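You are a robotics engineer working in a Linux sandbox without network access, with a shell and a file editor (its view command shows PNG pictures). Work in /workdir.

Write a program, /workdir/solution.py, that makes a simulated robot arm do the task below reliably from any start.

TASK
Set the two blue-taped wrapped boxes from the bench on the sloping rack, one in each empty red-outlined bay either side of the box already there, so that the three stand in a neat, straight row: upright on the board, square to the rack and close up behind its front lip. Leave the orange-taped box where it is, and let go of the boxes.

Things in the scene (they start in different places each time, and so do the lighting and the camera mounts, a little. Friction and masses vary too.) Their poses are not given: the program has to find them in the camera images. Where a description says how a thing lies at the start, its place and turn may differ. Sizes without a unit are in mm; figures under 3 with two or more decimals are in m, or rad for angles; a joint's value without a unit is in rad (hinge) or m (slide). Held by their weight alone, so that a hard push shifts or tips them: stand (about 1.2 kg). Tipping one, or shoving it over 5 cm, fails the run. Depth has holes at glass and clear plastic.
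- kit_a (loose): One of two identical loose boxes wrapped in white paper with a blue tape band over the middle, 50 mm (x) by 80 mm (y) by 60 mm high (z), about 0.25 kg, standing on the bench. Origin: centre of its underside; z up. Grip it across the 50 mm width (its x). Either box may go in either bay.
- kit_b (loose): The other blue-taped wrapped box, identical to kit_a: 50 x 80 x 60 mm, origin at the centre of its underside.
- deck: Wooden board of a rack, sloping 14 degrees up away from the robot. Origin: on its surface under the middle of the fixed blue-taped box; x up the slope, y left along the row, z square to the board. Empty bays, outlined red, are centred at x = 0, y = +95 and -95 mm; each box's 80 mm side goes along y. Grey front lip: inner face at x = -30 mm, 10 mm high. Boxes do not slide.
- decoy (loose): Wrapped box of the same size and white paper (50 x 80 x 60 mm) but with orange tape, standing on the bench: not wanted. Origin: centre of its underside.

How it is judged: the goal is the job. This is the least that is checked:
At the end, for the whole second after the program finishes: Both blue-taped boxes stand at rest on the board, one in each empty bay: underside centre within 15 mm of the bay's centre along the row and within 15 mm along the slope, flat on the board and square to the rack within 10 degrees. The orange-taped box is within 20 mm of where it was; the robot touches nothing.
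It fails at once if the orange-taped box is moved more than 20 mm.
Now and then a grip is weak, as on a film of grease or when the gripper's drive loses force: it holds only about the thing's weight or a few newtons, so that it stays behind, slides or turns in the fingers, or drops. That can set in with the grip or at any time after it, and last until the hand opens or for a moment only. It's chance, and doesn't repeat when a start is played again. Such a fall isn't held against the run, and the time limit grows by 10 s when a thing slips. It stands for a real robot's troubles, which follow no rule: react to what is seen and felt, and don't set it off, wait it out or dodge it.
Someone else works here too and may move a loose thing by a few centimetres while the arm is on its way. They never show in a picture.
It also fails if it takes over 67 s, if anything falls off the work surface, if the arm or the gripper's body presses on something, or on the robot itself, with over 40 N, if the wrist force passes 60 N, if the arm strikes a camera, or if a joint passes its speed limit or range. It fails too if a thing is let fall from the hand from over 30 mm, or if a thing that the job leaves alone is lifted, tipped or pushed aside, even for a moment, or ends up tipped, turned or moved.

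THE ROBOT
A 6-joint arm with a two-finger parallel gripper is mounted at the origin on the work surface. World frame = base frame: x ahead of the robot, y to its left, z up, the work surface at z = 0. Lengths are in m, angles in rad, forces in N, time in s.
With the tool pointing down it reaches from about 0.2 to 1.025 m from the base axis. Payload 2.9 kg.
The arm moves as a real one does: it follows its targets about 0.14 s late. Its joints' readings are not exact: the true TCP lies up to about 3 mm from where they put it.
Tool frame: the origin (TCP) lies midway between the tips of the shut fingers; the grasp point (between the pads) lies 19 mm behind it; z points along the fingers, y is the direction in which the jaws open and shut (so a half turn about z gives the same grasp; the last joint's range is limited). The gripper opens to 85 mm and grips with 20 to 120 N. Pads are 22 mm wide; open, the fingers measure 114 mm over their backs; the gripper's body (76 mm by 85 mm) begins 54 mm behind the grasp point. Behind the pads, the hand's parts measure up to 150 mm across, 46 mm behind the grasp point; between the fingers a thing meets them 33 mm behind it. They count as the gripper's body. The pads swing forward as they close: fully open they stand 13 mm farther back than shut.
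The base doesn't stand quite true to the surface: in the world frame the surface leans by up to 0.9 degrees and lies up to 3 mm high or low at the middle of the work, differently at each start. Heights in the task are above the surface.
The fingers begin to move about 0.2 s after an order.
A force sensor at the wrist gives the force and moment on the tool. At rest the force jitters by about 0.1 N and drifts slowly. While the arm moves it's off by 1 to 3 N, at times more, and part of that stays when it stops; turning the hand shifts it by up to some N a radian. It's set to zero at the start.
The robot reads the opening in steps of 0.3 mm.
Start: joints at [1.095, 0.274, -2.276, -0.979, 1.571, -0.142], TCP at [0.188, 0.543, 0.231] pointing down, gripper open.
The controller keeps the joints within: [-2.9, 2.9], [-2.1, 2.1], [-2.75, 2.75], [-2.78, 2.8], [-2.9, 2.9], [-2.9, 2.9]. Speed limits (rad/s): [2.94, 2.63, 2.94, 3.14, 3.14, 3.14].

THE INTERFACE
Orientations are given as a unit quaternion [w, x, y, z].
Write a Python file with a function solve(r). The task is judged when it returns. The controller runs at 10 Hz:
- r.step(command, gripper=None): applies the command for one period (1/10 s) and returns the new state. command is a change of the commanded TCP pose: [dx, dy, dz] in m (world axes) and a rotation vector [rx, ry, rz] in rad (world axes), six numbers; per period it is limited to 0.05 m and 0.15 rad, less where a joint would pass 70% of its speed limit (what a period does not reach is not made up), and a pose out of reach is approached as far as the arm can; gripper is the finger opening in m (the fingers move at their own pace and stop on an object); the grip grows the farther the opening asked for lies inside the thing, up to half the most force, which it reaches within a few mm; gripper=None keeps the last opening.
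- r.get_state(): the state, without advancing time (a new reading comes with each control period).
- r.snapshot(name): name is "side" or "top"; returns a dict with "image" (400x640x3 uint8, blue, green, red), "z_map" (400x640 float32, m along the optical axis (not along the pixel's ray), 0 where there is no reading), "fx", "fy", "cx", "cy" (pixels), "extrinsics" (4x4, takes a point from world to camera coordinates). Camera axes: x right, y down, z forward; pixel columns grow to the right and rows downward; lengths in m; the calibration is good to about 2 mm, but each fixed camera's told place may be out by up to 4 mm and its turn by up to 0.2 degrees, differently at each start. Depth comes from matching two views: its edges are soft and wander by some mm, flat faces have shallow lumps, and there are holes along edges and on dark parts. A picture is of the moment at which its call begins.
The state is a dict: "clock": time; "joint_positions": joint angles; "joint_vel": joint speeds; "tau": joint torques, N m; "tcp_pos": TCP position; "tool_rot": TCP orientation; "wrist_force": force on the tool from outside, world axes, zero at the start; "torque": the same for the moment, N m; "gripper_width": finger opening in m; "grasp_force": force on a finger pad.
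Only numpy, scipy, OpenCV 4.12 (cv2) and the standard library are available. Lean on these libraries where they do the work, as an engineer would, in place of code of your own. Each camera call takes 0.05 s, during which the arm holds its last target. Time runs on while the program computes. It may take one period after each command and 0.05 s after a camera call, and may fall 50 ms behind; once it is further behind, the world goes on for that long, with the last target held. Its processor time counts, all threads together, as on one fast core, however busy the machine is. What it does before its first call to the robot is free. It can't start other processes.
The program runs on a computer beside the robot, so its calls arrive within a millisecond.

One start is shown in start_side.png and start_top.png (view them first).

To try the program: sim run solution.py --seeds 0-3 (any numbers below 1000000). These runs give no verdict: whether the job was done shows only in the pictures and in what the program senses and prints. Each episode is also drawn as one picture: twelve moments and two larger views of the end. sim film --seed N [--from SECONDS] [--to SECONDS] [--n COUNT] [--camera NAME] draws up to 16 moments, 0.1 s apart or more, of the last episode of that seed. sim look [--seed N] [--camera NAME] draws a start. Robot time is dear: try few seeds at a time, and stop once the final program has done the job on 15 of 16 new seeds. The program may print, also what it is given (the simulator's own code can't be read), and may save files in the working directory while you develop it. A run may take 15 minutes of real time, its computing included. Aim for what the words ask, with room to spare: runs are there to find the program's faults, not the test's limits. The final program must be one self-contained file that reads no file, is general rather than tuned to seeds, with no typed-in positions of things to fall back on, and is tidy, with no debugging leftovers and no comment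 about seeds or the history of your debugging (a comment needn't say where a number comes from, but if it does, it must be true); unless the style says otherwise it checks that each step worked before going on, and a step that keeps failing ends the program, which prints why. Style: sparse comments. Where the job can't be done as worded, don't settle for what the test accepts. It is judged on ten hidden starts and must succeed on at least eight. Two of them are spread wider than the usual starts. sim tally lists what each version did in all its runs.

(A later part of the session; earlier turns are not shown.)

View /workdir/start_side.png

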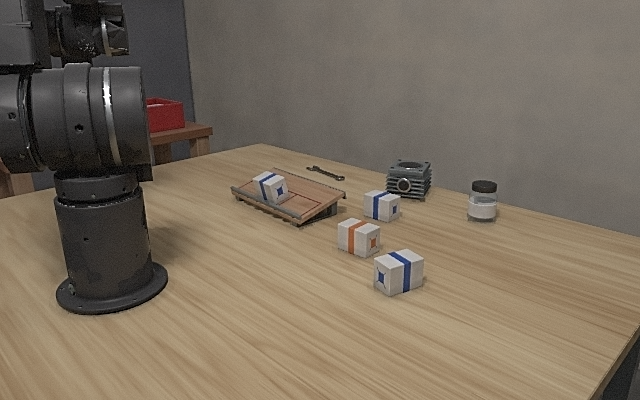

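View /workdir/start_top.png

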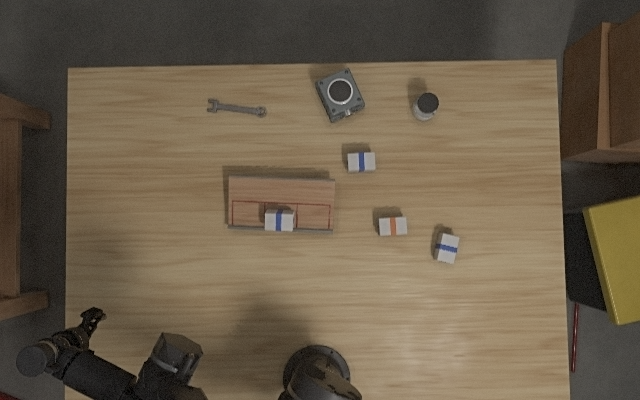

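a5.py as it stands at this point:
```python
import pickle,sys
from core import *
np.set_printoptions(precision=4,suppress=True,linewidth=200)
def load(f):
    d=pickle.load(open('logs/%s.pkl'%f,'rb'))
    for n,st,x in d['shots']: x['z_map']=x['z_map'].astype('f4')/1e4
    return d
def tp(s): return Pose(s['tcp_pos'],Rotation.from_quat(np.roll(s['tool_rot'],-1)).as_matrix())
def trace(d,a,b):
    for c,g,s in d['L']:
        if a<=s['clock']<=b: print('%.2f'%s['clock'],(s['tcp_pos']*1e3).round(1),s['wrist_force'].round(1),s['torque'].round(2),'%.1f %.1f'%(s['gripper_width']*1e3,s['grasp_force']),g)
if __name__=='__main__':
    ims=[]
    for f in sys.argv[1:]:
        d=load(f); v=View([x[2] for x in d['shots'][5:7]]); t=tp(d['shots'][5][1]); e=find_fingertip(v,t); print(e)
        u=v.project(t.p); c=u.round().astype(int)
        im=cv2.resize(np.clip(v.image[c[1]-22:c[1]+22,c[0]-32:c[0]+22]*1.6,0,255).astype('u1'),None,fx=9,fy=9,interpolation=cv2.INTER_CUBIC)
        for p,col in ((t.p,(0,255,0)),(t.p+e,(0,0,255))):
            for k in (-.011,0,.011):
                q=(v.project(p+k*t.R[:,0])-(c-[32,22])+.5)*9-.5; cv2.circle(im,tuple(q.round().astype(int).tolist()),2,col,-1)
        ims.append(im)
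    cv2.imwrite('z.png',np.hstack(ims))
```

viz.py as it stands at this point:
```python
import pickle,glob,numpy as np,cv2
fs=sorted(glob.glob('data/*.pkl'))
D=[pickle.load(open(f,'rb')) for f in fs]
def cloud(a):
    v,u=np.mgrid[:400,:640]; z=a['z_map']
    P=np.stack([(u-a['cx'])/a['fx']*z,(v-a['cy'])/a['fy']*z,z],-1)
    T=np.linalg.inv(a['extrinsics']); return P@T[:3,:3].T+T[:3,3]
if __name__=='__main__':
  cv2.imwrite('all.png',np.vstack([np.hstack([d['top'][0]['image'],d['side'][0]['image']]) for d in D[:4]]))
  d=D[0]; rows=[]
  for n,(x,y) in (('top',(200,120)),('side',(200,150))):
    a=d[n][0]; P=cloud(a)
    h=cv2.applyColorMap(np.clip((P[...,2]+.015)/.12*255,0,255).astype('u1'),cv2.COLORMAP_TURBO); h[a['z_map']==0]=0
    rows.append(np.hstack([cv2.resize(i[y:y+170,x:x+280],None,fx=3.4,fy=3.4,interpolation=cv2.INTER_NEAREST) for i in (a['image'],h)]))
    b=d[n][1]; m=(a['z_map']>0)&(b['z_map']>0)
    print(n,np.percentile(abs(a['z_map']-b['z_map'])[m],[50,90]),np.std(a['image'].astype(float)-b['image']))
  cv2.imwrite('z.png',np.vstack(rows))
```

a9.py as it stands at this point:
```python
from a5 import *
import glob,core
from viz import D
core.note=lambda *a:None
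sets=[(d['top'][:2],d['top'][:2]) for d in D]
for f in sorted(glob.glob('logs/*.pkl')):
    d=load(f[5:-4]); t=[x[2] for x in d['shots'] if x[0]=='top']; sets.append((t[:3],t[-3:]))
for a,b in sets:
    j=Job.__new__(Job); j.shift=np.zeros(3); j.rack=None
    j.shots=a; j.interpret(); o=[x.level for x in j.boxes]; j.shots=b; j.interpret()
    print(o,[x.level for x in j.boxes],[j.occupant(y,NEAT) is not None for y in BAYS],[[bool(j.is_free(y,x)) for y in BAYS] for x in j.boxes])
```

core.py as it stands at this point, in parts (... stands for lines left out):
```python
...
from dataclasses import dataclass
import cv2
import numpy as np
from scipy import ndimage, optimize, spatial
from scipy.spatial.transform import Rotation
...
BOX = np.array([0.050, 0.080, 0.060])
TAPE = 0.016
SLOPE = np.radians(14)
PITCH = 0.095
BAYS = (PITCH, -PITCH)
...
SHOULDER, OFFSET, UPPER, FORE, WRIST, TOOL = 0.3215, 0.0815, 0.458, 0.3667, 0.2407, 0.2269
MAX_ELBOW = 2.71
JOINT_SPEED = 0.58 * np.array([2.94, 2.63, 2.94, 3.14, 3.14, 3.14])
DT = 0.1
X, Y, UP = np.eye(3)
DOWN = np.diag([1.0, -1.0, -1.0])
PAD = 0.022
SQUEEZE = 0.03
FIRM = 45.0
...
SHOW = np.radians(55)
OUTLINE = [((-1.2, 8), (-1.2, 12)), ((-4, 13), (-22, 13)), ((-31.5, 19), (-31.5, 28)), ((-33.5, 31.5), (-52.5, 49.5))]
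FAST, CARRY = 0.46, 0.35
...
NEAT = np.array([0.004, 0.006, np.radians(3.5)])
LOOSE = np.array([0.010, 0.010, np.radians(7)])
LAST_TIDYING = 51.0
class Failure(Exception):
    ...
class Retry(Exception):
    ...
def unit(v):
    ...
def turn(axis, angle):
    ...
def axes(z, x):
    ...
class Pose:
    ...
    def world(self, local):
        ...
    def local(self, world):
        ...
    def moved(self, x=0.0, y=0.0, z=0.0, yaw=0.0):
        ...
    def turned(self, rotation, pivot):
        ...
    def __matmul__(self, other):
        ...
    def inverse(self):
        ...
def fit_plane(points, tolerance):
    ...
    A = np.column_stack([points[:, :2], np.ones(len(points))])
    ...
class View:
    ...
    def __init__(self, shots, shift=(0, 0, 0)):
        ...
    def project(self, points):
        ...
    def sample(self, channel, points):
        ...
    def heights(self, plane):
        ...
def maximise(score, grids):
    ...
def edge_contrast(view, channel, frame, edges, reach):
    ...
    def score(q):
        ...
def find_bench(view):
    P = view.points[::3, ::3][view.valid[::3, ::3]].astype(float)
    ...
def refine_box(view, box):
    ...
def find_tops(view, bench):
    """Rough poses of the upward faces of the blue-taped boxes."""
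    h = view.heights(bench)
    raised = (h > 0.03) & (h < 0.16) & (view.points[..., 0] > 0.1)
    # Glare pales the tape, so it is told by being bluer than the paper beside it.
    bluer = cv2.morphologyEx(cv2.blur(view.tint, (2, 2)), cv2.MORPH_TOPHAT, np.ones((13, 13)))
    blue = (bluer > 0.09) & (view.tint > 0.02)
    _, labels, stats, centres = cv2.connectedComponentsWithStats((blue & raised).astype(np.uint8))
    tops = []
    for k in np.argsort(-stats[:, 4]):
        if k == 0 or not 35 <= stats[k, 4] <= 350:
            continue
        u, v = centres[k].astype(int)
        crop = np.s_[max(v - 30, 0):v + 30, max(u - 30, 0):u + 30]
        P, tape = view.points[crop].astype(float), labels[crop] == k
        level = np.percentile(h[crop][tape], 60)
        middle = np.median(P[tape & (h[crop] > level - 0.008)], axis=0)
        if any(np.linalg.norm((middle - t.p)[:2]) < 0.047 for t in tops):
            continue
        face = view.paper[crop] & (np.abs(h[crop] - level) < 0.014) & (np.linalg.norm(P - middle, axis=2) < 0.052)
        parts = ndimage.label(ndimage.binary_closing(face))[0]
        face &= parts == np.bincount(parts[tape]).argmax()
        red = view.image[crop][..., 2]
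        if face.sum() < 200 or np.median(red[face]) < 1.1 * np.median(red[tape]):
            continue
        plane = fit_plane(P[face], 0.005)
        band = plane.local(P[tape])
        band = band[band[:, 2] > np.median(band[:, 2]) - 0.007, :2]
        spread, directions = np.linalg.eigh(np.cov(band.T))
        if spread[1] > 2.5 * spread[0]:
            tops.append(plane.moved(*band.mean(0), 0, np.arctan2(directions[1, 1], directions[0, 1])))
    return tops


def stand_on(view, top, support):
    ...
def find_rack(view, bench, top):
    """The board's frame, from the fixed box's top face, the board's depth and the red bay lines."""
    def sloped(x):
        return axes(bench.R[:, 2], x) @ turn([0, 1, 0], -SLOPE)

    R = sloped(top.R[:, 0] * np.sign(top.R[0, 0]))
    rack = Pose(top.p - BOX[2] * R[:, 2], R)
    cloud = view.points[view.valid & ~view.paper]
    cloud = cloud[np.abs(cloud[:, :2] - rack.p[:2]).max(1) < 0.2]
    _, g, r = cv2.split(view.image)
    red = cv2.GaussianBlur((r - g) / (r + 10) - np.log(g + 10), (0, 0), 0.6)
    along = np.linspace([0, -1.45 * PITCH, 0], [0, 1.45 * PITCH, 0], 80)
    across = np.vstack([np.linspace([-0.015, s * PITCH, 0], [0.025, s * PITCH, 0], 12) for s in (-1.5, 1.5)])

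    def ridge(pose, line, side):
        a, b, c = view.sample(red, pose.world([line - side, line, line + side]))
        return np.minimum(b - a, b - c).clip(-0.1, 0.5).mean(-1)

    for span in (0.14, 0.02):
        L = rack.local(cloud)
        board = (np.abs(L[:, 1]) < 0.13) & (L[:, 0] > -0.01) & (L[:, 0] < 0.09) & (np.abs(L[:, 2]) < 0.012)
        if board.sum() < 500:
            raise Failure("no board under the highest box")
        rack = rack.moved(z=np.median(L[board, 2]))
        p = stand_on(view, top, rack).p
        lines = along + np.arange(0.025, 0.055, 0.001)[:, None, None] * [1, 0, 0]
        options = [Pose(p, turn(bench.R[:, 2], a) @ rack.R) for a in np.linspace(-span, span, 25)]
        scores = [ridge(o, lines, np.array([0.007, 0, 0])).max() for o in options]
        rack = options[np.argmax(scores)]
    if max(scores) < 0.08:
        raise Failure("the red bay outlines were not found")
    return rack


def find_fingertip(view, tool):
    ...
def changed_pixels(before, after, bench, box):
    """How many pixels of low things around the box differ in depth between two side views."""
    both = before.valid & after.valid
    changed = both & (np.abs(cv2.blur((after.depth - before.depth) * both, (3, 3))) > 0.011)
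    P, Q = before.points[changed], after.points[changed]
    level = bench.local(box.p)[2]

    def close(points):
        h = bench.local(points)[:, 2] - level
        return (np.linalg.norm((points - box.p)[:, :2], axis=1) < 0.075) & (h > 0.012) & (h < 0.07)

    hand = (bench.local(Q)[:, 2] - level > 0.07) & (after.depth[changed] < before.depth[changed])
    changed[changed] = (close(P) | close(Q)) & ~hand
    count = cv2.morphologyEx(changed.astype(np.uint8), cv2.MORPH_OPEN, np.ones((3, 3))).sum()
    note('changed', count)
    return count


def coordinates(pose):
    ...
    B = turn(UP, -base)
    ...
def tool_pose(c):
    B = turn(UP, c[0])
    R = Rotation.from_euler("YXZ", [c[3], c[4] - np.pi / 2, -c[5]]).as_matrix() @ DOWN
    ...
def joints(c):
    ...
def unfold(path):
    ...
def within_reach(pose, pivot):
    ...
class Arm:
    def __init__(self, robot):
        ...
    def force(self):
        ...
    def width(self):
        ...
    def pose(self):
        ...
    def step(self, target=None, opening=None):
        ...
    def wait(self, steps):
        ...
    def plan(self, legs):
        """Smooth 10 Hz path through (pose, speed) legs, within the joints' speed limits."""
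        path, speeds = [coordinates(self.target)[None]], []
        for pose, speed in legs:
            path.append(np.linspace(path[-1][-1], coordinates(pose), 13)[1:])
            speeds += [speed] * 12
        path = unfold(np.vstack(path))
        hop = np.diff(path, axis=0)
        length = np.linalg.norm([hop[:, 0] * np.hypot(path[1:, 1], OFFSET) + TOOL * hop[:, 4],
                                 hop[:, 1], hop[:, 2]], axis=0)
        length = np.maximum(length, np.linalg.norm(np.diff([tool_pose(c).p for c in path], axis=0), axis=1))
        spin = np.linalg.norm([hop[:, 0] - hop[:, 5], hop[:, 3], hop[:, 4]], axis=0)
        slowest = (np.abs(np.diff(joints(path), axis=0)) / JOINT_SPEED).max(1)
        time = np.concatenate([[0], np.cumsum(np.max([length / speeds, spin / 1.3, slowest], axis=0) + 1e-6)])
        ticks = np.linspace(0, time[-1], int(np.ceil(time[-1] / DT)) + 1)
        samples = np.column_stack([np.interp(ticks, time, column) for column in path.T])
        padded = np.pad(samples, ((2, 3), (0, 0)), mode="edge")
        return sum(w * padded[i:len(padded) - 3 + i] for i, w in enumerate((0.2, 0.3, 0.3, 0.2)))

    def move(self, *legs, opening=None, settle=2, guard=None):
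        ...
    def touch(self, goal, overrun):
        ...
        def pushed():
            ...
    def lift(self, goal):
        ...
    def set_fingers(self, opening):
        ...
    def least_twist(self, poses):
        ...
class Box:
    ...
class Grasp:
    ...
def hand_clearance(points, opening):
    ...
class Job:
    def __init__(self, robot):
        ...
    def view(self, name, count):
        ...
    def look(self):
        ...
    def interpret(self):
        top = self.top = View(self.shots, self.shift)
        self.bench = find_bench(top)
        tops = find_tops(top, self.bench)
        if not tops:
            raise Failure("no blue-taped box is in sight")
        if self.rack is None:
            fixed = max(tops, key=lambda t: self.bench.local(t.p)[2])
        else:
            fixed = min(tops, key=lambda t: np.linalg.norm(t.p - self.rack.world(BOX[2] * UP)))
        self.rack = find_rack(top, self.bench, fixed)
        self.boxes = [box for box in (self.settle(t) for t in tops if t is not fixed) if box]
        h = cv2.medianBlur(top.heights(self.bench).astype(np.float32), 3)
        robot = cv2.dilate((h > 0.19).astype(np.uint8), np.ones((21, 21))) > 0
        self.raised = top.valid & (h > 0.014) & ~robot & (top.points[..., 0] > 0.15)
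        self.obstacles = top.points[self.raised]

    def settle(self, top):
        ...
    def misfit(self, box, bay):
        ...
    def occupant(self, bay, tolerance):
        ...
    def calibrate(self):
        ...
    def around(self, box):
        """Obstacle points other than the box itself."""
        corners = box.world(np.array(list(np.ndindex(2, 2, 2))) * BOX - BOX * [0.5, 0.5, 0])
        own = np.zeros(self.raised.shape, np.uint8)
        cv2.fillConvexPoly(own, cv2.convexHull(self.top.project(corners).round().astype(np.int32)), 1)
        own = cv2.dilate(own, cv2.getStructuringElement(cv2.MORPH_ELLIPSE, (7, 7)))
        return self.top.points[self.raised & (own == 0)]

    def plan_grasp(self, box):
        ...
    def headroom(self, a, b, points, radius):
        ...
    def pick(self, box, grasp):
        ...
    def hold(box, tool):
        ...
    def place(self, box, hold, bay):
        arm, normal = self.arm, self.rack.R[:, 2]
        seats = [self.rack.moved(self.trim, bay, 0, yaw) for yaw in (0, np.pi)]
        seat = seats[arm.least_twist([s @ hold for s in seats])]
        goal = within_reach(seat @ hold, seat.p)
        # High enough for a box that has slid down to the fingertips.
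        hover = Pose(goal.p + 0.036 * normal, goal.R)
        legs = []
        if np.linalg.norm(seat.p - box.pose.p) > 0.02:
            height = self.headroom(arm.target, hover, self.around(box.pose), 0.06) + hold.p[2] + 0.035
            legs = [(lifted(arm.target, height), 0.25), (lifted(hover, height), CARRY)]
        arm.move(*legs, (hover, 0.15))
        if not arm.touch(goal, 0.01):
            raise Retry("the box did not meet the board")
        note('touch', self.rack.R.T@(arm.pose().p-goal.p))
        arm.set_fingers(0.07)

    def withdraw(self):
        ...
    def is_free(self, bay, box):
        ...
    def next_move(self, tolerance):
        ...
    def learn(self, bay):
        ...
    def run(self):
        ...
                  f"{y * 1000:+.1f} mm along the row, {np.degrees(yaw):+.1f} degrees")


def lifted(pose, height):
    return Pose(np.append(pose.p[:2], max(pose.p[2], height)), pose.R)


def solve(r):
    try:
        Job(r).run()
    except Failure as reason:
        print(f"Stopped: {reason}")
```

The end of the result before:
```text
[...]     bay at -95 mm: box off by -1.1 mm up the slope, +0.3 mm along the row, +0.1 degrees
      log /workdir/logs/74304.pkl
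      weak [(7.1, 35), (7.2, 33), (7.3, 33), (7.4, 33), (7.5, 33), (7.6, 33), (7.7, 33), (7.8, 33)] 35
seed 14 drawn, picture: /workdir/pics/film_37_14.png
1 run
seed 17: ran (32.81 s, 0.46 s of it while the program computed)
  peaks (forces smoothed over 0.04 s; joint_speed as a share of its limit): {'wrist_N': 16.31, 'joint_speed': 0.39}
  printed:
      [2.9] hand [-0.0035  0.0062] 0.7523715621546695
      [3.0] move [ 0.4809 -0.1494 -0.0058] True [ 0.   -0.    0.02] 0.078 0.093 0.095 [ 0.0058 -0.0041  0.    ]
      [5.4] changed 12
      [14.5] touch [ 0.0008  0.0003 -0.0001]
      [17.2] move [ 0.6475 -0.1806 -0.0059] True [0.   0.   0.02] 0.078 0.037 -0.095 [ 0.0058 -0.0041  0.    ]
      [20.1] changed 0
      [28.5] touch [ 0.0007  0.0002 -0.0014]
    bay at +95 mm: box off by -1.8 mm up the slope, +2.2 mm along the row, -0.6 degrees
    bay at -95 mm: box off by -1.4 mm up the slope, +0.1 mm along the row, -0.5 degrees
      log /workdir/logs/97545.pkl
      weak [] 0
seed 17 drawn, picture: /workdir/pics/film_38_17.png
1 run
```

```bash
cd /workdir; sim film --seed 14 --from 14.5 --to 30 --n 12; python3 - <<'E'
from a5 import *
from viz import D
for i,d in enumerate(D):
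    v=View(d['top'][:2]); b=find_bench(v); t=find_tops(v,b); 
    j=Job.__new__(Job); j.shift=np.zeros(3); j.rack=None; j.shots=d['top'][:2]; j.interpret()
    if len(j.boxes)<2:
        print(i,len(t),[(x.p,j.rack.local(x.p),b.local(x.p)) for x in t])
        bl=cv2.morphologyEx(cv2.blur(v.tint,(2,2)),cv2.MORPH_TOPHAT,np.ones((13,13))); im=v.image.astype('u1'); i2=im.copy(); i2[(bl>.09)&(v.tint>.02)]=(0,0,255)
        cv2.imwrite('z.png',cv2.resize(np.hstack([im[60:280,200:480],i2[60:280,200:480]]),None,fx=3,fy=3,interpolation=0))
E
ls -t pics | head -1
```

View /workdir/z.png

```text
picture: /workdir/pics/part_1_14.png
18 2 [(array([0.5881, 0.1214, 0.0948]), array([-0.0018, -0.0009,  0.0584]), array([0.1612, 0.132 , 0.0927])), (array([ 0.4553, -0.1975,  0.0625]), array([-0.1584, -0.3104,  0.0621]), array([ 0.0287, -0.1868,  0.0583]))]
part_1_14.png
```

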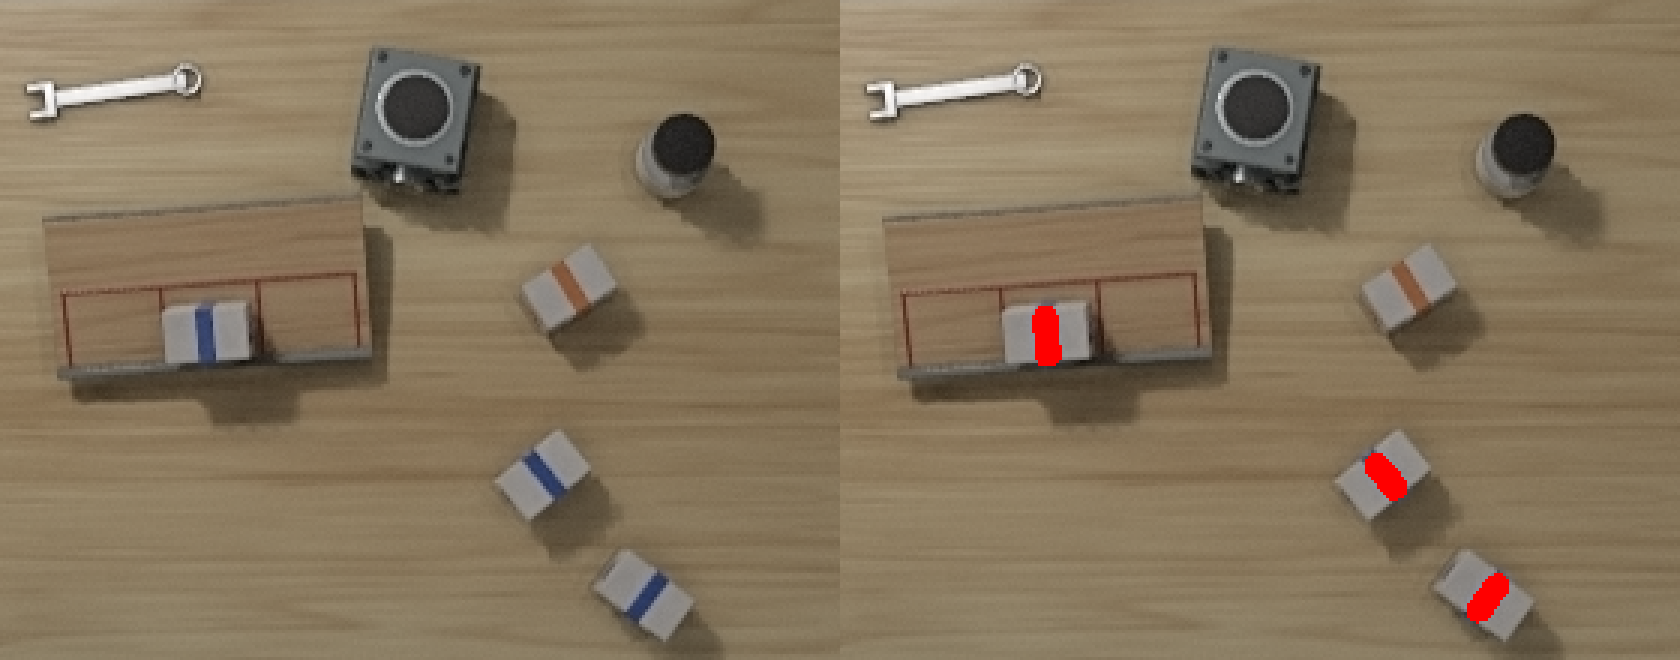

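```bash
cd /workdir; python3 - <<'E'
s=open('core.py').read()
def rep(a,b):
    global s
    assert s.count(a)==1,(a,s.count(a)); s=s.replace(a,b)
rep("cv2.blur(view.tint, (2, 2))","cv2.GaussianBlur(view.tint, (0, 0), 0.6)")
rep('''        band = plane.local(P[tape])
''','''        band = plane.local(P[tape & (red < (np.percentile(red[face], 70) + np.percentile(red[tape], 20)) / 2)])
''')
rep("np.median(red[face]) < 1.1 * np.median(red[tape])","np.percentile(red[face], 70) < 1.15 * np.percentile(red[tape], 20)")
rep("        if spread[1] > 2.5 * spread[0]:","        note('tape',stats[k,4],face.sum(),np.percentile(red[face], 70)/np.percentile(red[tape], 20),spread[1]/spread[0])\n        if spread[1] > 2 * spread[0]:")
rep('''        goal = within_reach(seat @ hold, seat.p)
''','''        goal = within_reach(seat @ hold, seat.p)
        # A box tilted for reach meets the board with a corner.
        goal.p -= normal * seat.local((goal @ hold.inverse()).world(CORNERS))[:, 2].min()
''')
rep("        corners = box.world(np.array(list(np.ndindex(2, 2, 2))) * BOX - BOX * [0.5, 0.5, 0])\n","")
rep("self.top.project(corners)","self.top.project(box.world(CORNERS))")
rep("TAPE = ","CORNERS = (np.array(list(np.ndindex(2, 2, 2))) - [0.5, 0.5, 0]) * BOX\nTAPE = ")
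open('core.py','w').write(s)
E
sed -i 's/^core.note=.*/M=[];core.note=lambda *a:M.append(a[1:])/' a9.py; echo "print('Z',np.percentile(M,[0,2,50,100],axis=0).round(2).tolist())" >> a9.py;  python3 a9.py | sort | uniq -c
```

View /workdir/pics/part_1_14.png

```text
      1 Z [[96.0, 333.0, 1.75, 5.85], [101.0, 335.0, 2.02, 5.9], [136.0, 407.0, 2.72, 8.1], [174.0, 466.0, 3.94, 11.07]]
     22 [True, True] [True, True] [False, False] [[True, True], [True, True]]
      1 [True, True] [True, True] [True, True] [[False, True], [True, False]]
      1 [True, True] [True, True] [True, True] [[True, False], [False, True]]
```

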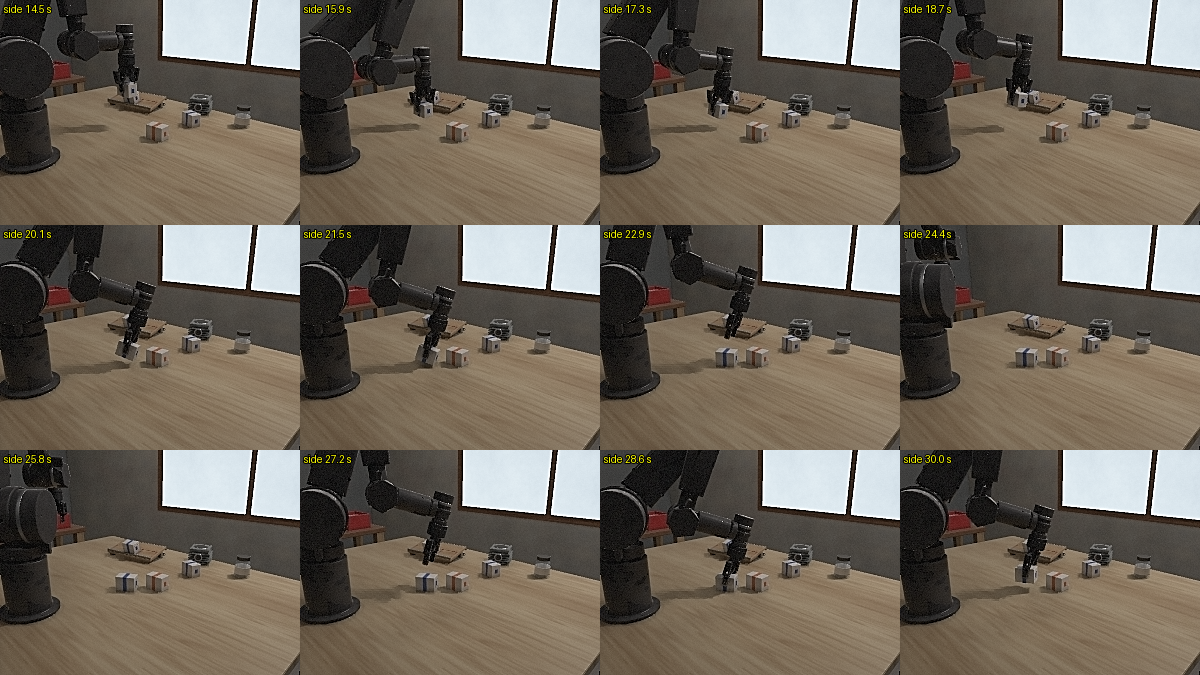

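```bash
cd /workdir; python3 - <<'E'
s=open('core.py').read()
def rep(a,b):
    global s
    assert s.count(a)==1,(a,s.count(a)); s=s.replace(a,b)
rep('''        length = np.linalg.norm([hop[:, 0] * np.hypot(path[1:, 1], OFFSET) + TOOL * hop[:, 4],
                                 hop[:, 1], hop[:, 2]], axis=0)
        length = np.maximum(length, np.linalg.norm(np.diff([tool_pose(c).p for c in path], axis=0), axis=1))
''','''        length = np.linalg.norm(np.diff([tool_pose(c).p for c in path], axis=0), axis=1)
''')
rep('''            fixed = min(tops, key=lambda t: np.linalg.norm(t.p - self.rack.world(BOX[2] * UP)))
''','''            expected = self.rack.world(BOX[2] * UP)
            fixed = min(tops, key=lambda t: np.linalg.norm(t.p - expected))
            if np.linalg.norm(fixed.p - expected) > 0.045:
                raise Failure("the rack's fixed box is no longer in sight")
''')
rep('''    across = np.vstack([np.linspace([-0.015, s * PITCH, 0], [0.025, s * PITCH, 0], 12) for s in (-1.5, 1.5)])
''','')
rep('''    count = cv2.morphologyEx(changed.astype(np.uint8), cv2.MORPH_OPEN, np.ones((3, 3))).sum()
    note('changed', count)
    return count
''','''    return cv2.morphologyEx(changed.astype(np.uint8), cv2.MORPH_OPEN, np.ones((3, 3))).sum()
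''')
rep('''def solve(r):''','''def solve(r):''')
open('core.py','w').write(s)
import re
open('solution.py','w').write(re.sub(r"(?m)^ *note\(.*\n","",s))
E
cat solution.py; python3 -m pyflakes solution.py
```

```bash
cd /workdir; sim run solution.py --seeds 100-107
```

```text
"""Sets the two blue-taped boxes into the empty bays of the sloping rack."""
from dataclasses import dataclass

import cv2
import numpy as np
from scipy import ndimage, optimize, spatial
from scipy.spatial.transform import Rotation

cv2.setNumThreads(1)

BOX = np.array([0.050, 0.080, 0.060])
CORNERS = (np.array(list(np.ndindex(2, 2, 2))) - [0.5, 0.5, 0]) * BOX
TAPE = 0.016
SLOPE = np.radians(14)
PITCH = 0.095
BAYS = (PITCH, -PITCH)

# Arm geometry, fitted to the robot's own joint and TCP readings.
SHOULDER, OFFSET, UPPER, FORE, WRIST, TOOL = 0.3215, 0.0815, 0.458, 0.3667, 0.2407, 0.2269
MAX_ELBOW = 2.71
JOINT_SPEED = 0.58 * np.array([2.94, 2.63, 2.94, 3.14, 3.14, 3.14])
DT = 0.1

X, Y, UP = np.eye(3)
DOWN = np.diag([1.0, -1.0, -1.0])
PAD = 0.022
SQUEEZE = 0.03
FIRM = 45.0
# Half the shut hand's outline seen at SHOW to the line of sight: (along, across) from the TCP, in mm.
SHOW = np.radians(55)
OUTLINE = [((-1.2, 8), (-1.2, 12)), ((-4, 13), (-22, 13)), ((-31.5, 19), (-31.5, 28)), ((-33.5, 31.5), (-52.5, 49.5))]
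FAST, CARRY = 0.46, 0.35
# A box outside NEAT is set down again; after LAST_TIDYING there is time only for one outside LOOSE.
NEAT = np.array([0.004, 0.006, np.radians(3.5)])
LOOSE = np.array([0.010, 0.010, np.radians(7)])
LAST_TIDYING = 51.0


class Failure(Exception):
    """The job cannot go on."""


class Retry(Exception):
    """This attempt is over: look again and start another."""


def unit(v):
    return v / np.linalg.norm(v)


def turn(axis, angle):
    return Rotation.from_rotvec(np.asarray(axis, float) * angle).as_matrix()


def axes(z, x):
    y = unit(np.cross(z, x))
    return np.column_stack([np.cross(y, z), y, z])


@dataclass
class Pose:
    p: np.ndarray
    R: np.ndarray

    def world(self, local):
        return np.asarray(local) @ self.R.T + self.p

    def local(self, world):
        return (np.asarray(world) - self.p) @ self.R

    def moved(self, x=0.0, y=0.0, z=0.0, yaw=0.0):
        return Pose(self.world([x, y, z]), self.R @ turn(UP, yaw))

    def turned(self, rotation, pivot):
        return Pose(pivot + rotation @ (self.p - pivot), rotation @ self.R)

    def __matmul__(self, other):
        return Pose(self.world(other.p), self.R @ other.R)

    def inverse(self):
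        return Pose(self.local(np.zeros(3)), self.R.T)


def fit_plane(points, tolerance):
    """Robust plane through the points, as a pose whose z is the upward normal."""
    A = np.column_stack([points[:, :2], np.ones(len(points))])
    keep = np.ones(len(points), bool)
    for k in (3, 2, 1, 1):
        c = np.linalg.lstsq(A[keep], points[keep, 2], rcond=None)[0]
        error = np.abs(A @ c - points[:, 2])
        keep = error <= max(k * tolerance, np.median(error))
    return Pose(points[keep].mean(0), axes(unit(np.array([-c[0], -c[1], 1])), [1, 0, 0]))


class View:
    """Average of a few pictures from one camera, with its point cloud."""

    def __init__(self, shots, shift=(0, 0, 0)):
        s = shots[0]
        self.f = np.array([s["fx"], s["fy"]])
        self.c = np.array([s["cx"], s["cy"]])
        T = np.linalg.inv(s["extrinsics"])
        self.camera = Pose(T[:3, 3] + shift, T[:3, :3])
        self.image = sum(s["image"].astype(np.float32) for s in shots) / len(shots)
        count = sum((s["z_map"] > 0).astype(np.float32) for s in shots)
        self.depth = sum(s["z_map"] for s in shots) / np.maximum(count, 1)
        self.valid = count > 0
        v, u = np.indices(self.depth.shape, np.float32)
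        rays = cv2.merge([(u - float(self.c[0])) / float(self.f[0]),
                          (v - float(self.c[1])) / float(self.f[1]), np.ones_like(u)])
        self.points = cv2.transform(rays * self.depth[..., None], np.column_stack([self.camera.R, self.camera.p]))
        b, _, r = cv2.split(self.image)
        self.tint = np.log((b + 10) / (r + 10))
        self.paper = (self.tint > -0.22) & (b > 28)

    def project(self, points):
        q = self.camera.local(points)
        return q[..., :2] / q[..., 2:] * self.f + self.c

    def sample(self, channel, points):
        uv = self.project(points)
        return ndimage.map_coordinates(channel, [uv[..., 1], uv[..., 0]], order=1, mode="nearest")

    def heights(self, plane):
        n = plane.R[:, 2]
        return np.where(self.valid, self.points @ n.astype(np.float32) - float(plane.p @ n), 0)


def maximise(score, grids):
    """Best point of a grid, polished by a simplex search. The score takes one point per row."""
    trials = np.stack(np.meshgrid(*grids), -1).reshape(-1, len(grids))
    start = trials[np.argmax(score(trials))]
    steps = np.array([g[1] - g[0] for g in grids])
    simplex = 0.5 * np.vstack([np.zeros(len(steps)), np.eye(len(steps))])
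    best = optimize.minimize(lambda q: -score((start + q * steps)[None])[0], simplex[0], method="Nelder-Mead",
                             options=dict(initial_simplex=simplex, xatol=0.04, fatol=np.inf, maxfev=120))
    return start + best.x * steps, -best.fun


def edge_contrast(view, channel, frame, edges, reach):
    """Score of (x, y, turn) offsets of the frame: brightness just inside the edges less that outside."""
    on = np.vstack([points for points, _ in edges])
    out = np.vstack([np.tile(normal, (len(points), 1)) for points, normal in edges])
    probes = np.vstack([on - reach * out, on + reach * out])
    sign = np.repeat([1.0, -1.0], len(on))

    def score(q):
        yaw = q[:, 2:] if q.shape[1] > 2 else np.zeros((len(q), 1))
        x = q[:, :1] + np.cos(yaw) * probes[:, 0] - np.sin(yaw) * probes[:, 1]
        y = q[:, 1:2] + np.sin(yaw) * probes[:, 0] + np.cos(yaw) * probes[:, 1]
        return view.sample(channel, frame.world(np.dstack([x, y, 0 * x + probes[:, 2]]))) @ sign

    return score


def find_bench(view):
    P = view.points[::3, ::3][view.valid[::3, ::3]].astype(float)
    near = (np.abs(P[:, 2]) < 0.02) & (P[:, 0] > 0.15) & (np.hypot(P[:, 0], P[:, 1]) < 0.85)
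    return fit_plane(P[near], 0.006)


def refine_box(view, box):
    """Slides and turns a box on its support until its paper and tape edges match the picture."""
    x, y, z = BOX[0] / 2, BOX[1] / 2, BOX[2]
    eye = box.local(view.camera.p)
    paper, tape = [], []
    for s in (-1, 1):
        tape.append((np.linspace([-0.8 * x, s * TAPE / 2, z], [0.8 * x, s * TAPE / 2, z], 14), -s * Y))
        rims = [(np.linspace([-0.8 * x, s * y, z], [0.8 * x, s * y, z], 14), s * Y)]
        rims += [(np.linspace([s * x, t * 0.3 * y, z], [s * x, t * 0.9 * y, z], 10), s * X) for t in (-1, 1)]
        for rim, out in rims:
            paper.append((rim, out))
            if (eye - rim[0]) @ out > 0.1:
                paper.append((rim - z * UP, out))
    for reach, grid in ((0.004, np.linspace(-0.01, 0.01, 5)), (0.0022, np.linspace(-0.002, 0.002, 3))):
        rims = edge_contrast(view, view.image[..., 0], box, paper, reach)
        band = edge_contrast(view, view.image[..., 2], box, tape, reach)
        q, _ = maximise(lambda q: rims(q) + band(q), [grid, grid, 20 * grid])
        box = box.moved(q[0], q[1], 0, q[2])
    return box


def find_tops(view, bench):
    """Rough poses of the upward faces of the blue-taped boxes."""
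    h = view.heights(bench)
    raised = (h > 0.03) & (h < 0.16) & (view.points[..., 0] > 0.1)
    # Glare pales the tape, so it is told by being bluer than the paper beside it.
    bluer = cv2.morphologyEx(cv2.GaussianBlur(view.tint, (0, 0), 0.6), cv2.MORPH_TOPHAT, np.ones((13, 13)))
    blue = (bluer > 0.09) & (view.tint > 0.02)
    _, labels, stats, centres = cv2.connectedComponentsWithStats((blue & raised).astype(np.uint8))
    tops = []
    for k in np.argsort(-stats[:, 4]):
        if k == 0 or not 35 <= stats[k, 4] <= 350:
            continue
        u, v = centres[k].astype(int)
        crop = np.s_[max(v - 30, 0):v + 30, max(u - 30, 0):u + 30]
        P, tape = view.points[crop].astype(float), labels[crop] == k
        level = np.percentile(h[crop][tape], 60)
        middle = np.median(P[tape & (h[crop] > level - 0.008)], axis=0)
        if any(np.linalg.norm((middle - t.p)[:2]) < 0.047 for t in tops):
            continue
        face = view.paper[crop] & (np.abs(h[crop] - level) < 0.014) & (np.linalg.norm(P - middle, axis=2) < 0.052)
        parts = ndimage.label(ndimage.binary_closing(face))[0]
        face &= parts == np.bincount(parts[tape]).argmax()
        red = view.image[crop][..., 2]
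        if face.sum() < 200 or np.percentile(red[face], 70) < 1.15 * np.percentile(red[tape], 20):
            continue
        plane = fit_plane(P[face], 0.005)
        band = plane.local(P[tape & (red < (np.percentile(red[face], 70) + np.percentile(red[tape], 20)) / 2)])
        band = band[band[:, 2] > np.median(band[:, 2]) - 0.007, :2]
        spread, directions = np.linalg.eigh(np.cov(band.T))
        if spread[1] > 2 * spread[0]:
            tops.append(plane.moved(*band.mean(0), 0, np.arctan2(directions[1, 1], directions[0, 1])))
    return tops


def stand_on(view, top, support):
    """The box under a top face, taken to stand flat on the support."""
    n = support.R[:, 2]
    ray = top.p - view.camera.p
    centre = view.camera.p + ray * ((support.p - view.camera.p) @ n + BOX[2]) / (ray @ n)
    return refine_box(view, Pose(centre - BOX[2] * n, axes(n, top.R[:, 0])))


def find_rack(view, bench, top):
    """The board's frame, from the fixed box's top face, the board's depth and the red bay lines."""
    def sloped(x):
        return axes(bench.R[:, 2], x) @ turn([0, 1, 0], -SLOPE)

    R = sloped(top.R[:, 0] * np.sign(top.R[0, 0]))
    rack = Pose(top.p - BOX[2] * R[:, 2], R)
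    cloud = view.points[view.valid & ~view.paper]
    cloud = cloud[np.abs(cloud[:, :2] - rack.p[:2]).max(1) < 0.2]
    _, g, r = cv2.split(view.image)
    red = cv2.GaussianBlur((r - g) / (r + 10) - np.log(g + 10), (0, 0), 0.6)
    along = np.linspace([0, -1.45 * PITCH, 0], [0, 1.45 * PITCH, 0], 80)

    def ridge(pose, line, side):
        a, b, c = view.sample(red, pose.world([line - side, line, line + side]))
        return np.minimum(b - a, b - c).clip(-0.1, 0.5).mean(-1)

    for span in (0.14, 0.02):
        L = rack.local(cloud)
        board = (np.abs(L[:, 1]) < 0.13) & (L[:, 0] > -0.01) & (L[:, 0] < 0.09) & (np.abs(L[:, 2]) < 0.012)
        if board.sum() < 500:
            raise Failure("no board under the highest box")
        rack = rack.moved(z=np.median(L[board, 2]))
        p = stand_on(view, top, rack).p
        lines = along + np.arange(0.025, 0.055, 0.001)[:, None, None] * [1, 0, 0]
        options = [Pose(p, turn(bench.R[:, 2], a) @ rack.R) for a in np.linspace(-span, span, 25)]
        scores = [ridge(o, lines, np.array([0.007, 0, 0])).max() for o in options]
        rack = options[np.argmax(scores)]
    if max(scores) < 0.08:
        raise Failure("the red bay outlines were not found")
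    return rack


def find_fingertip(view, tool):
    """How far the shut fingertips appear from where the arm's readings put them."""
    ray = unit(tool.p - view.camera.p)
    frame = Pose(tool.p, axes(ray, tool.R[:, 2]))
    edges = []
    for ends in OUTLINE:
        for s in (-1, 1):
            a, b = np.pad(np.array(ends) * [1, s], ((0, 0), (0, 1))) / 1000
            count = int(np.linalg.norm(b - a) / 0.001)
            edges.append((np.linspace(a, b, count), s * unit(np.cross(b - a, UP))))
    darkness = -np.log(view.image[..., 2] + 20)
    grid = np.linspace(-0.014, 0.014, 15)
    q, score = maximise(edge_contrast(view, darkness, frame, edges, 0.0022), [grid, grid])
    if score / sum(len(points) for points, _ in edges) < 0.25:
        return None
    error = frame.R @ [q[0], q[1], 0]
    return error - ray * error[2] / ray[2]


def changed_pixels(before, after, bench, box):
    """How many pixels of low things around the box differ in depth between two side views."""
    both = before.valid & after.valid
    changed = both & (np.abs(cv2.blur((after.depth - before.depth) * both, (3, 3))) > 0.011)
    P, Q = before.points[changed], after.points[changed]
    level = bench.local(box.p)[2]

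    def close(points):
        h = bench.local(points)[:, 2] - level
        return (np.linalg.norm((points - box.p)[:, :2], axis=1) < 0.075) & (h > 0.012) & (h < 0.07)

    hand = (bench.local(Q)[:, 2] - level > 0.07) & (after.depth[changed] < before.depth[changed])
    changed[changed] = (close(P) | close(Q)) & ~hand
    return cv2.morphologyEx(changed.astype(np.uint8), cv2.MORPH_OPEN, np.ones((3, 3))).sum()


def coordinates(pose):
    """Base turn, TCP radius and height in the arm's plane, hand pitch, joint 5 and joint 6."""
    w = pose.p - TOOL * pose.R[:, 2]
    base = np.arctan2(w[1], w[0]) - np.arcsin(OFFSET / np.hypot(w[0], w[1]))
    B = turn(UP, -base)
    pitch, roll, spin = Rotation.from_matrix(B @ pose.R @ DOWN).as_euler("YXZ")
    return np.array([base, (B @ pose.p)[0], pose.p[2], pitch, roll + np.pi / 2, -spin])


def tool_pose(c):
    B = turn(UP, c[0])
    R = Rotation.from_euler("YXZ", [c[3], c[4] - np.pi / 2, -c[5]]).as_matrix() @ DOWN
    return Pose(B @ [c[1], OFFSET + TOOL * R[1, 2], c[2]], B @ R)


def joints(c):
    base, radius, height, pitch, q5, q6 = c.T
    drop = TOOL * np.sin(q5)
    x = radius + drop * np.sin(pitch) - WRIST * np.cos(pitch)
    z = height + drop * np.cos(pitch) + WRIST * np.sin(pitch) - SHOULDER
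    elbow = np.arccos(np.clip((x * x + z * z - UPPER ** 2 - FORE ** 2) / (2 * UPPER * FORE), -1, 1))
    q2 = np.arctan2(x, z) - np.arctan2(FORE * np.sin(elbow), UPPER + FORE * np.cos(elbow))
    return np.stack([base, q2, -elbow, pitch + np.pi / 2 - q2 - elbow, q5, q6], -1)


def unfold(path):
    """Pitches the hand inward wherever the elbow would fold past its limit."""
    path = np.array(path, ndmin=2)
    for _ in range(250):
        tight = joints(path)[:, 2] < -MAX_ELBOW
        if not tight.any():
            return path
        path[tight, 3] += 0.004
    raise Failure("a pose lies too close to the arm's base")


def within_reach(pose, pivot):
    """The pose, turned about the pivot by as little as the elbow's limit demands."""
    for _ in range(3):
        pose = pose.turned(tool_pose(unfold(coordinates(pose))[0]).R @ pose.R.T, pivot)
    return pose


class Arm:
    def __init__(self, robot):
        self.robot = robot
        self.state = robot.get_state()
        self.target = self.pose()
        self.holding = False

    @property
    def force(self):
        return self.state["wrist_force"]

    @property
    def width(self):
        return self.state["gripper_width"]

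    def pose(self):
        rotation = Rotation.from_quat(np.roll(self.state["tool_rot"], -1))
        return Pose(np.array(self.state["tcp_pos"]), rotation.as_matrix())

    def step(self, target=None, opening=None):
        target = target or self.target
        spin = Rotation.from_matrix(target.R @ self.target.R.T).as_rotvec()
        self.state = self.robot.step(np.concatenate([target.p - self.target.p, spin]), opening)
        self.target = target
        if self.holding and self.width < BOX[0] - 0.008:
< truncated lines 361-385 >
        start = self.force
        for c in self.plan(legs):
            self.step(tool_pose(c), opening)
            if guard and np.linalg.norm(self.force - start) > guard:
                self.step(self.pose().moved(z=-0.004))
                raise Retry("the hand met something on the way down")
        self.wait(settle)

    def touch(self, goal, overrun):
        """Creeps to the goal and on past it until something pushes back; False if nothing does."""
        start, end = coordinates(self.target), coordinates(goal)
        way = goal.p - self.target.p
        distance = np.linalg.norm(way)
        rest, travel = self.force, 0.0

        def pushed():
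            return (rest - self.force) @ way / distance > 2.5

        while travel < distance + overrun:
            travel += 0.0013 if travel < distance - 0.005 else 0.0007
            self.step(tool_pose(unfold(start + (end - start) * travel / distance)[0]))
            if pushed():
                self.step(Pose(self.target.p - 0.0012 * way / distance, self.target.R))
                if pushed():
                    return True
        return False

    def lift(self, goal):
        """Lifts what is held; stops and returns False as soon as the grip feels weak."""
        for c in self.plan([(goal, 0.12)]):
            if self.state["grasp_force"] < FIRM:
                return False
            self.step(tool_pose(c))
        return True

    def set_fingers(self, opening):
        self.holding = False
        self.step(opening=opening)
        self.wait(2)
        for _ in range(10):
            last = self.width
            self.step()
            if abs(self.width - last) < 0.0007:
                break

    def least_twist(self, poses):
        now = self.state["joint_positions"][5]
        angles = [coordinates(pose)[5] for pose in poses]
        return int(np.argmin([abs(a - now) + 10 * (abs(a) > 2.7) for a in angles]))


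@dataclass
class Box:
    pose: Pose
    level: bool


@dataclass
class Grasp:
    tool: Pose
    opening: float
    clearance: float
    merit: float


def hand_clearance(points, opening):
    """Least sideways gap between the open hand and points given in the tool's frame."""
    behind = 0.006 - points[:, 2]
    keep = behind > 0.004
    if not keep.any():
        return 1.0
    behind, points = behind[keep], np.abs(points[keep])
    back = opening / 2 + 0.0145
    half_y = np.interp(behind, [0.040, 0.065], [back, back + 0.02])
    half_x = np.interp(behind, [0.035, 0.050, 0.068, 0.073], [PAD / 2 + 0.002, 0.02, 0.02, 0.038])
    return np.maximum(points[:, 0] - half_x, points[:, 1] - half_y).min()


class Job:
    def __init__(self, robot):
        self.robot = robot
        self.arm = Arm(robot)
        self.home = coordinates(self.arm.target)
        self.shift = np.zeros(3)
        self.rack = None
        self.trim = 0.0
        self.alarms = 0

    def view(self, name, count):
        shift = self.shift if name == "top" else np.zeros(3)
        return View([self.robot.snapshot(name) for _ in range(count)], shift)

    def look(self):
        self.side = self.view("side", 2)
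        self.shots = [self.robot.snapshot("top") for _ in range(3)]
        self.interpret()

    def interpret(self):
        top = self.top = View(self.shots, self.shift)
        self.bench = find_bench(top)
        tops = find_tops(top, self.bench)
        if not tops:
            raise Failure("no blue-taped box is in sight")
        if self.rack is None:
            fixed = max(tops, key=lambda t: self.bench.local(t.p)[2])
        else:
            expected = self.rack.world(BOX[2] * UP)
            fixed = min(tops, key=lambda t: np.linalg.norm(t.p - expected))
            if np.linalg.norm(fixed.p - expected) > 0.045:
                raise Failure("the rack's fixed box is no longer in sight")
        self.rack = find_rack(top, self.bench, fixed)
        self.boxes = [box for box in (self.settle(t) for t in tops if t is not fixed) if box]
        h = cv2.medianBlur(top.heights(self.bench).astype(np.float32), 3)
        robot = cv2.dilate((h > 0.19).astype(np.uint8), np.ones((21, 21))) > 0
        self.raised = top.valid & (h > 0.014) & ~robot & (top.points[..., 0] > 0.15)
        self.obstacles = top.points[self.raised]

    def settle(self, top):
        """The box under a top face, flat on its support or leaning; None if it lies on its side."""
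        x, y, _ = self.rack.local(top.p)
        on_board = -0.03 < x < 0.12 and abs(y) < 0.155
        support = self.rack if on_board else self.bench
        tilt = np.arccos(min(top.R[:, 2] @ support.R[:, 2], 1))
        # Soft depth edges make a top face read about a millimetre low.
        excess = support.local(top.p)[2] + 0.001 - BOX[2]
        if np.hypot(excess / 0.006, tilt / 0.24) < 1:
            return Box(stand_on(self.top, top, support), True)
        if excess < -0.006:
            return None
        return Box(refine_box(self.top, top.moved(z=-BOX[2])), False)

    def misfit(self, box, bay):
        """Errors up the slope, along the row and in turn."""
        x, y, _ = self.rack.local(box.pose.p)
        return np.array([x, y - bay, np.arcsin(box.pose.R[:, 0] @ self.rack.R[:, 1])])

    def occupant(self, bay, tolerance):
        for box in self.boxes:
            if box.level and abs(self.rack.local(box.pose.p)[2]) < 0.002:
                if np.all(np.abs(self.misfit(box, bay)) < tolerance):
                    return box
        return None

    def calibrate(self):
        """Shows the shut fingertips to the top camera and corrects the camera's told position."""
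        centre = np.mean([self.rack.p] + [b.pose.p for b in self.boxes], axis=0)
        brightness = cv2.erode(self.top.image[..., 2], np.ones((23, 23)))
        spots = np.array([[r * np.cos(a), r * np.sin(a), 0.19]
                          for r in np.arange(0.52, 0.7, 0.02) for a in np.arange(-0.3, 0.5, 0.04)])
        merit = self.top.sample(brightness, spots)
        merit = np.minimum(merit / merit.max(), 0.8) - np.linalg.norm((spots - centre)[:, :2], axis=1)
        for _ in range(3):
            spot = spots[np.argmax(merit)]
            merit[np.linalg.norm(spots - spot, axis=1) < 0.06] = -np.inf
            ray = unit(spot - self.top.camera.p)
            jaws = axes(ray, spot * [1, 1, 0])[:, 0]
            fingers = turn(jaws, -SHOW) @ ray
            poses = [Pose(spot, axes(fingers, s * np.cross(jaws, fingers))) for s in (1, -1)]
            self.arm.move((poses[self.arm.least_twist(poses)], FAST), opening=0.0, settle=4)
            error = find_fingertip(self.view("top", 2), self.arm.pose())
            if error is not None:
                self.shift = self.shift - error
                self.interpret()
                return
        raise Failure("the top camera cannot make out the fingertips")

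    def around(self, box):
        """Obstacle points other than the box itself."""
        own = np.zeros(self.raised.shape, np.uint8)
        cv2.fillConvexPoly(own, cv2.convexHull(self.top.project(box.world(CORNERS)).round().astype(np.int32)), 1)
        own = cv2.dilate(own, cv2.getStructuringElement(cv2.MORPH_ELLIPSE, (7, 7)))
        return self.top.points[self.raised & (own == 0)]

    def plan_grasp(self, box):
        points = self.around(box.pose)
        points = points[np.linalg.norm(points - box.pose.p, axis=1) < 0.2]
        turns = [np.column_stack([s * Y, s * X, -UP]) for s in (1, -1)]
        R = turns[self.arm.least_twist([box.pose @ Pose(np.zeros(3), R) for R in turns])]
        upright = box.pose @ Pose(0.02 * UP, R)
        tilt = within_reach(upright, upright.p).R
        grasps = []
        for height in (0.02, 0.032):
            for along in (0, 0.01, -0.01, 0.02, -0.02):
                tool = Pose(box.pose.world([0, along, height]), tilt)
                local = tool.local(points)
                for opening in (0.078, 0.07, 0.064, 0.06):
                    gap = hand_clearance(local, opening)
                    play = (opening - BOX[0]) / 2
                    merit = min(gap, 0.008) + 0.3 * min(play, gap + 0.006) - 0.15 * abs(along) - 0.25 * height
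                    grasps.append(Grasp(tool, opening, gap, merit))
        return max(grasps, key=lambda g: g.merit)

    def headroom(self, a, b, points, radius):
        """Height of the tallest obstacle near the arm's way from pose a to pose b."""
        way = np.array([tool_pose(c).p for c in np.linspace(coordinates(a), coordinates(b), 30)])
        near = spatial.cKDTree(way[:, :2]).query(points[:, :2], distance_upper_bound=radius)[0] < radius
        return points[near, 2].max(initial=0.0)

    def pick(self, box, grasp):
        """Grips and lifts the box, and returns the tool's pose in the box's frame."""
        arm, normal = self.arm, box.pose.R[:, 2]
        rise = BOX[2] + 0.03 - box.pose.local(grasp.tool.p)[2]
        hover = Pose(grasp.tool.p + rise * normal, grasp.tool.R)
        safe = self.headroom(arm.target, hover, self.obstacles, 0.09) + 0.05
        arm.move((lifted(hover, safe), FAST), (hover, 0.25), opening=grasp.opening, settle=1)
        if changed_pixels(self.side, self.view("side", 2), self.bench, box.pose) > 50 * 2 ** self.alarms:
            self.alarms += 1
            raise Retry("something has been moved")
        self.alarms = 0
        arm.move((grasp.tool, 0.1), guard=8.0)
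        for _ in range(4):
            arm.set_fingers(SQUEEZE)
            if abs(arm.width - BOX[0]) > 0.005:
                raise Retry(f"the fingers closed to {arm.width * 1000:.0f} mm, not on the box's width")
            arm.holding = True
            if arm.lift(Pose(grasp.tool.p + 0.04 * normal, grasp.tool.R)):
                return self.hold(box, grasp.tool)
            print(f"{arm.state['clock']:.1f} s: the grip is weak; setting the box down to grip it again")
            if np.linalg.norm(arm.target.p - grasp.tool.p) > 0.001:
                arm.touch(grasp.tool, 0.0)
            arm.set_fingers(min(grasp.opening, 0.066))
            arm.move((grasp.tool, 0.05), settle=0)
        raise Retry("the grip stays weak")

    @staticmethod
    def hold(box, tool):
        """The tool's pose in the box's frame, once closing has squared and centred the box between the pads."""
        normal = box.pose.R[:, 2]
        jaws = tool.R[:, 1] * np.sign(tool.R[:, 1] @ box.pose.R[:, 0])
        centre = box.pose.world(BOX[2] / 2 * UP)
        centre -= jaws * ((centre - tool.p) @ jaws)
        R = axes(unit(normal - jaws * (normal @ jaws)), jaws)
        return Pose(centre - BOX[2] / 2 * R[:, 2], R).inverse() @ tool

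    def place(self, box, hold, bay):
        arm, normal = self.arm, self.rack.R[:, 2]
        seats = [self.rack.moved(self.trim, bay, 0, yaw) for yaw in (0, np.pi)]
        seat = seats[arm.least_twist([s @ hold for s in seats])]
        goal = within_reach(seat @ hold, seat.p)
        # A box tilted for reach meets the board with a corner.
        goal.p -= normal * seat.local((goal @ hold.inverse()).world(CORNERS))[:, 2].min()
        # High enough for a box that has slid down to the fingertips.
        hover = Pose(goal.p + 0.036 * normal, goal.R)
        legs = []
        if np.linalg.norm(seat.p - box.pose.p) > 0.02:
            height = self.headroom(arm.target, hover, self.around(box.pose), 0.06) + hold.p[2] + 0.035
            legs = [(lifted(arm.target, height), 0.25), (lifted(hover, height), CARRY)]
        arm.move(*legs, (hover, 0.15))
        if not arm.touch(goal, 0.01):
            raise Retry("the box did not meet the board")
        arm.set_fingers(0.07)

    def withdraw(self):
        """Lets go, backs out along the fingers and parks where the cameras see everything."""
        arm = self.arm
        if arm.width < 0.062:
            arm.set_fingers(0.068)
        out = arm.target.moved(z=-0.05)
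        park = self.home.copy()
        park[5] = coordinates(out)[5]
        park = tool_pose(park)
        safe = self.headroom(out, park, self.obstacles, 0.09) + 0.06
        arm.move((out, 0.2), (lifted(out, safe), 0.3), (park, FAST), settle=0)

    def is_free(self, bay, box):
        """Whether nothing but this box stands in the bay."""
        x, y, z = self.rack.local(self.around(box.pose)).T
        return np.sum((np.abs(x) < BOX[0] / 2) & (np.abs(y - bay) < BOX[1] / 2) & (z > 0.025)) < 15

    def next_move(self, tolerance):
        """The box to move next, its grasp and its bay; None when both bays are filled."""
        seated = {bay: self.occupant(bay, tolerance) for bay in BAYS}
        empty = [bay for bay, box in seated.items() if box is None]
        if not empty:
            return None
        loose = [b for b in self.boxes if not any(b is s for s in seated.values())]
        if not loose:
            raise Failure("a bay is unfilled but no other upright blue-taped box is in sight")
        moves = []
        for box in loose:
            grasp = self.plan_grasp(box)
            bays = [bay for bay in empty if self.is_free(bay, box)]
            own = [bay for bay in bays if np.linalg.norm(self.misfit(box, bay)[:2]) < PITCH]
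            if bays and grasp.clearance > -0.002:
                moves.append((bool(own), grasp.merit, (box, grasp, (own or bays)[0])))
        if not moves:
            raise Failure("there is no free bay, or no room for the fingers beside the box")
        return max(moves, key=lambda move: move[:2])[2]

    def learn(self, bay):
        """Corrects the aim along the slope if the box just set down is out of line or on the lip."""
        for box in self.boxes:
            x, y, _ = self.misfit(box, bay)
            if np.hypot(x, y) < 0.025 and (abs(x) > NEAT[0] or not box.level):
                self.trim = np.clip(self.trim + (-0.7 * x if box.level else 0.003), -0.004, 0.007)

    def run(self):
        self.look()
        self.calibrate()
        attempts = 0
        while move := self.next_move(LOOSE if self.arm.state["clock"] > LAST_TIDYING else NEAT):
            attempts += 1
            if attempts > 7:
                raise Failure("the boxes are not in place after seven attempts")
            box, grasp, bay = move
            placed = False
            try:
                self.place(box, self.pick(box, grasp), bay)
                placed = True
            except Retry as trouble:
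                print(f"{self.arm.state['clock']:.1f} s: {trouble}; looking again")
            self.withdraw()
            self.look()
            if placed:
                self.learn(bay)
        for bay in BAYS:
            x, y, yaw = self.misfit(self.occupant(bay, LOOSE), bay)
            print(f"bay at {bay * 1000:+.0f} mm: box off by {x * 1000:+.1f} mm up the slope, "
                  f"{y * 1000:+.1f} mm along the row, {np.degrees(yaw):+.1f} degrees")


def lifted(pose, height):
    return Pose(np.append(pose.p[:2], max(pose.p[2], height)), pose.R)


def solve(r):
    try:
        Job(r).run()
    except Failure as reason:
        print(f"Stopped: {reason}")
```

```text
seed 100: ran (1.55 s)
  peaks (forces smoothed over 0.04 s; joint_speed as a share of its limit): {'wrist_N': 0.02, 'joint_speed': 0.0}
  printed:
    Stopped: the red bay outlines were not found
seed 101: ran (33.13 s, 0.28 s of it while the program computed)
  peaks (forces smoothed over 0.04 s; joint_speed as a share of its limit): {'wrist_N': 17.88, 'joint_speed': 0.31}
  printed:
    bay at +95 mm: box off by -0.8 mm up the slope, -1.6 mm along the row, +0.4 degrees
    bay at -95 mm: box off by -1.3 mm up the slope, -0.8 mm along the row, +0.4 degrees
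seed 102: ran (38.01 s, 0.31 s of it while the program computed)
  peaks (forces smoothed over 0.04 s; joint_speed as a share of its limit): {'wrist_N': 15.89, 'joint_speed': 0.49}; upsets: ['kit_a was moved 26 mm at 3.4 s']
  printed:
    4.6 s: something has been moved; looking again
    bay at +95 mm: box off by +0.5 mm up the slope, +0.1 mm along the row, -0.5 degrees
    bay at -95 mm: box off by -1.3 mm up the slope, +0.9 mm along the row, +0.7 degrees
seed 103: ran (32.53 s, 0.28 s of it while the program computed)
  peaks (forces smoothed over 0.04 s; joint_speed as a share of its limit): {'wrist_N': 15.85, 'joint_speed': 0.48}; upsets: ['kit_a was moved 18 mm at 2.4 s']
  printed:
    bay at +95 mm: box off by -0.9 mm up the slope, -4.0 mm along the row, +0.1 degrees
    bay at -95 mm: box off by -1.1 mm up the slope, -2.1 mm along the row, +0.4 degrees
seed 104: ran (32.64 s, 0.29 s of it while the program computed)
  peaks (forces smoothed over 0.04 s; joint_speed as a share of its limit): {'wrist_N': 15.97, 'joint_speed': 0.29}
  printed:
    bay at +95 mm: box off by -1.7 mm up the slope, +0.4 mm along the row, +0.1 degrees
    bay at -95 mm: box off by -1.6 mm up the slope, +0.2 mm along the row, -0.1 degrees
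seed 105: ran (40.07 s, 0.37 s of it while the program computed)
  peaks (forces smoothed over 0.04 s; joint_speed as a share of its limit): {'wrist_N': 22.33, 'joint_speed': 0.47}; upsets: ['kit_a was moved 29 mm at 18.7 s']
  printed:
    19.3 s: something has been moved; looking again
    27.7 s: the grip is weak; setting the box down to grip it again
    bay at +95 mm: box off by +1.4 mm up the slope, -3.7 mm along the row, +0.0 degrees
    bay at -95 mm: box off by +1.3 mm up the slope, -2.0 mm along the row, -0.6 degrees
seed 106: ran (32.76 s, 0.21 s of it while the program computed)
  peaks (forces smoothed over 0.04 s; joint_speed as a share of its limit): {'wrist_N': 14.32, 'joint_speed': 0.45}
  printed:
    bay at +95 mm: box off by -1.4 mm up the slope, -2.6 mm along the row, +0.6 degrees
    bay at -95 mm: box off by -1.2 mm up the slope, -0.7 mm along the row, +0.5 degrees
seed 107: ran (32.83 s, 0.28 s of it while the program computed)
  peaks (forces smoothed over 0.04 s; joint_speed as a share of its limit): {'wrist_N': 19.99, 'joint_speed': 0.35}
  printed:
    bay at +95 mm: box off by +0.0 mm up the slope, -1.6 mm along the row, +0.2 degrees
    bay at -95 mm: box off by -0.9 mm up the slope, -2.8 mm along the row, +0.5 degrees
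seed 101 drawn, picture: /workdir/pics/film_46_101.png
seed 102 drawn, picture: /workdir/pics/film_46_102.png
seed 103 drawn, picture: /workdir/pics/film_46_103.png
seed 104 drawn, picture: /workdir/pics/film_46_104.png
seed 105 drawn, picture: /workdir/pics/film_46_105.png
seed 106 drawn, picture: /workdir/pics/film_46_106.png
seed 107 drawn, picture: /workdir/pics/film_46_107.png
8 run
```

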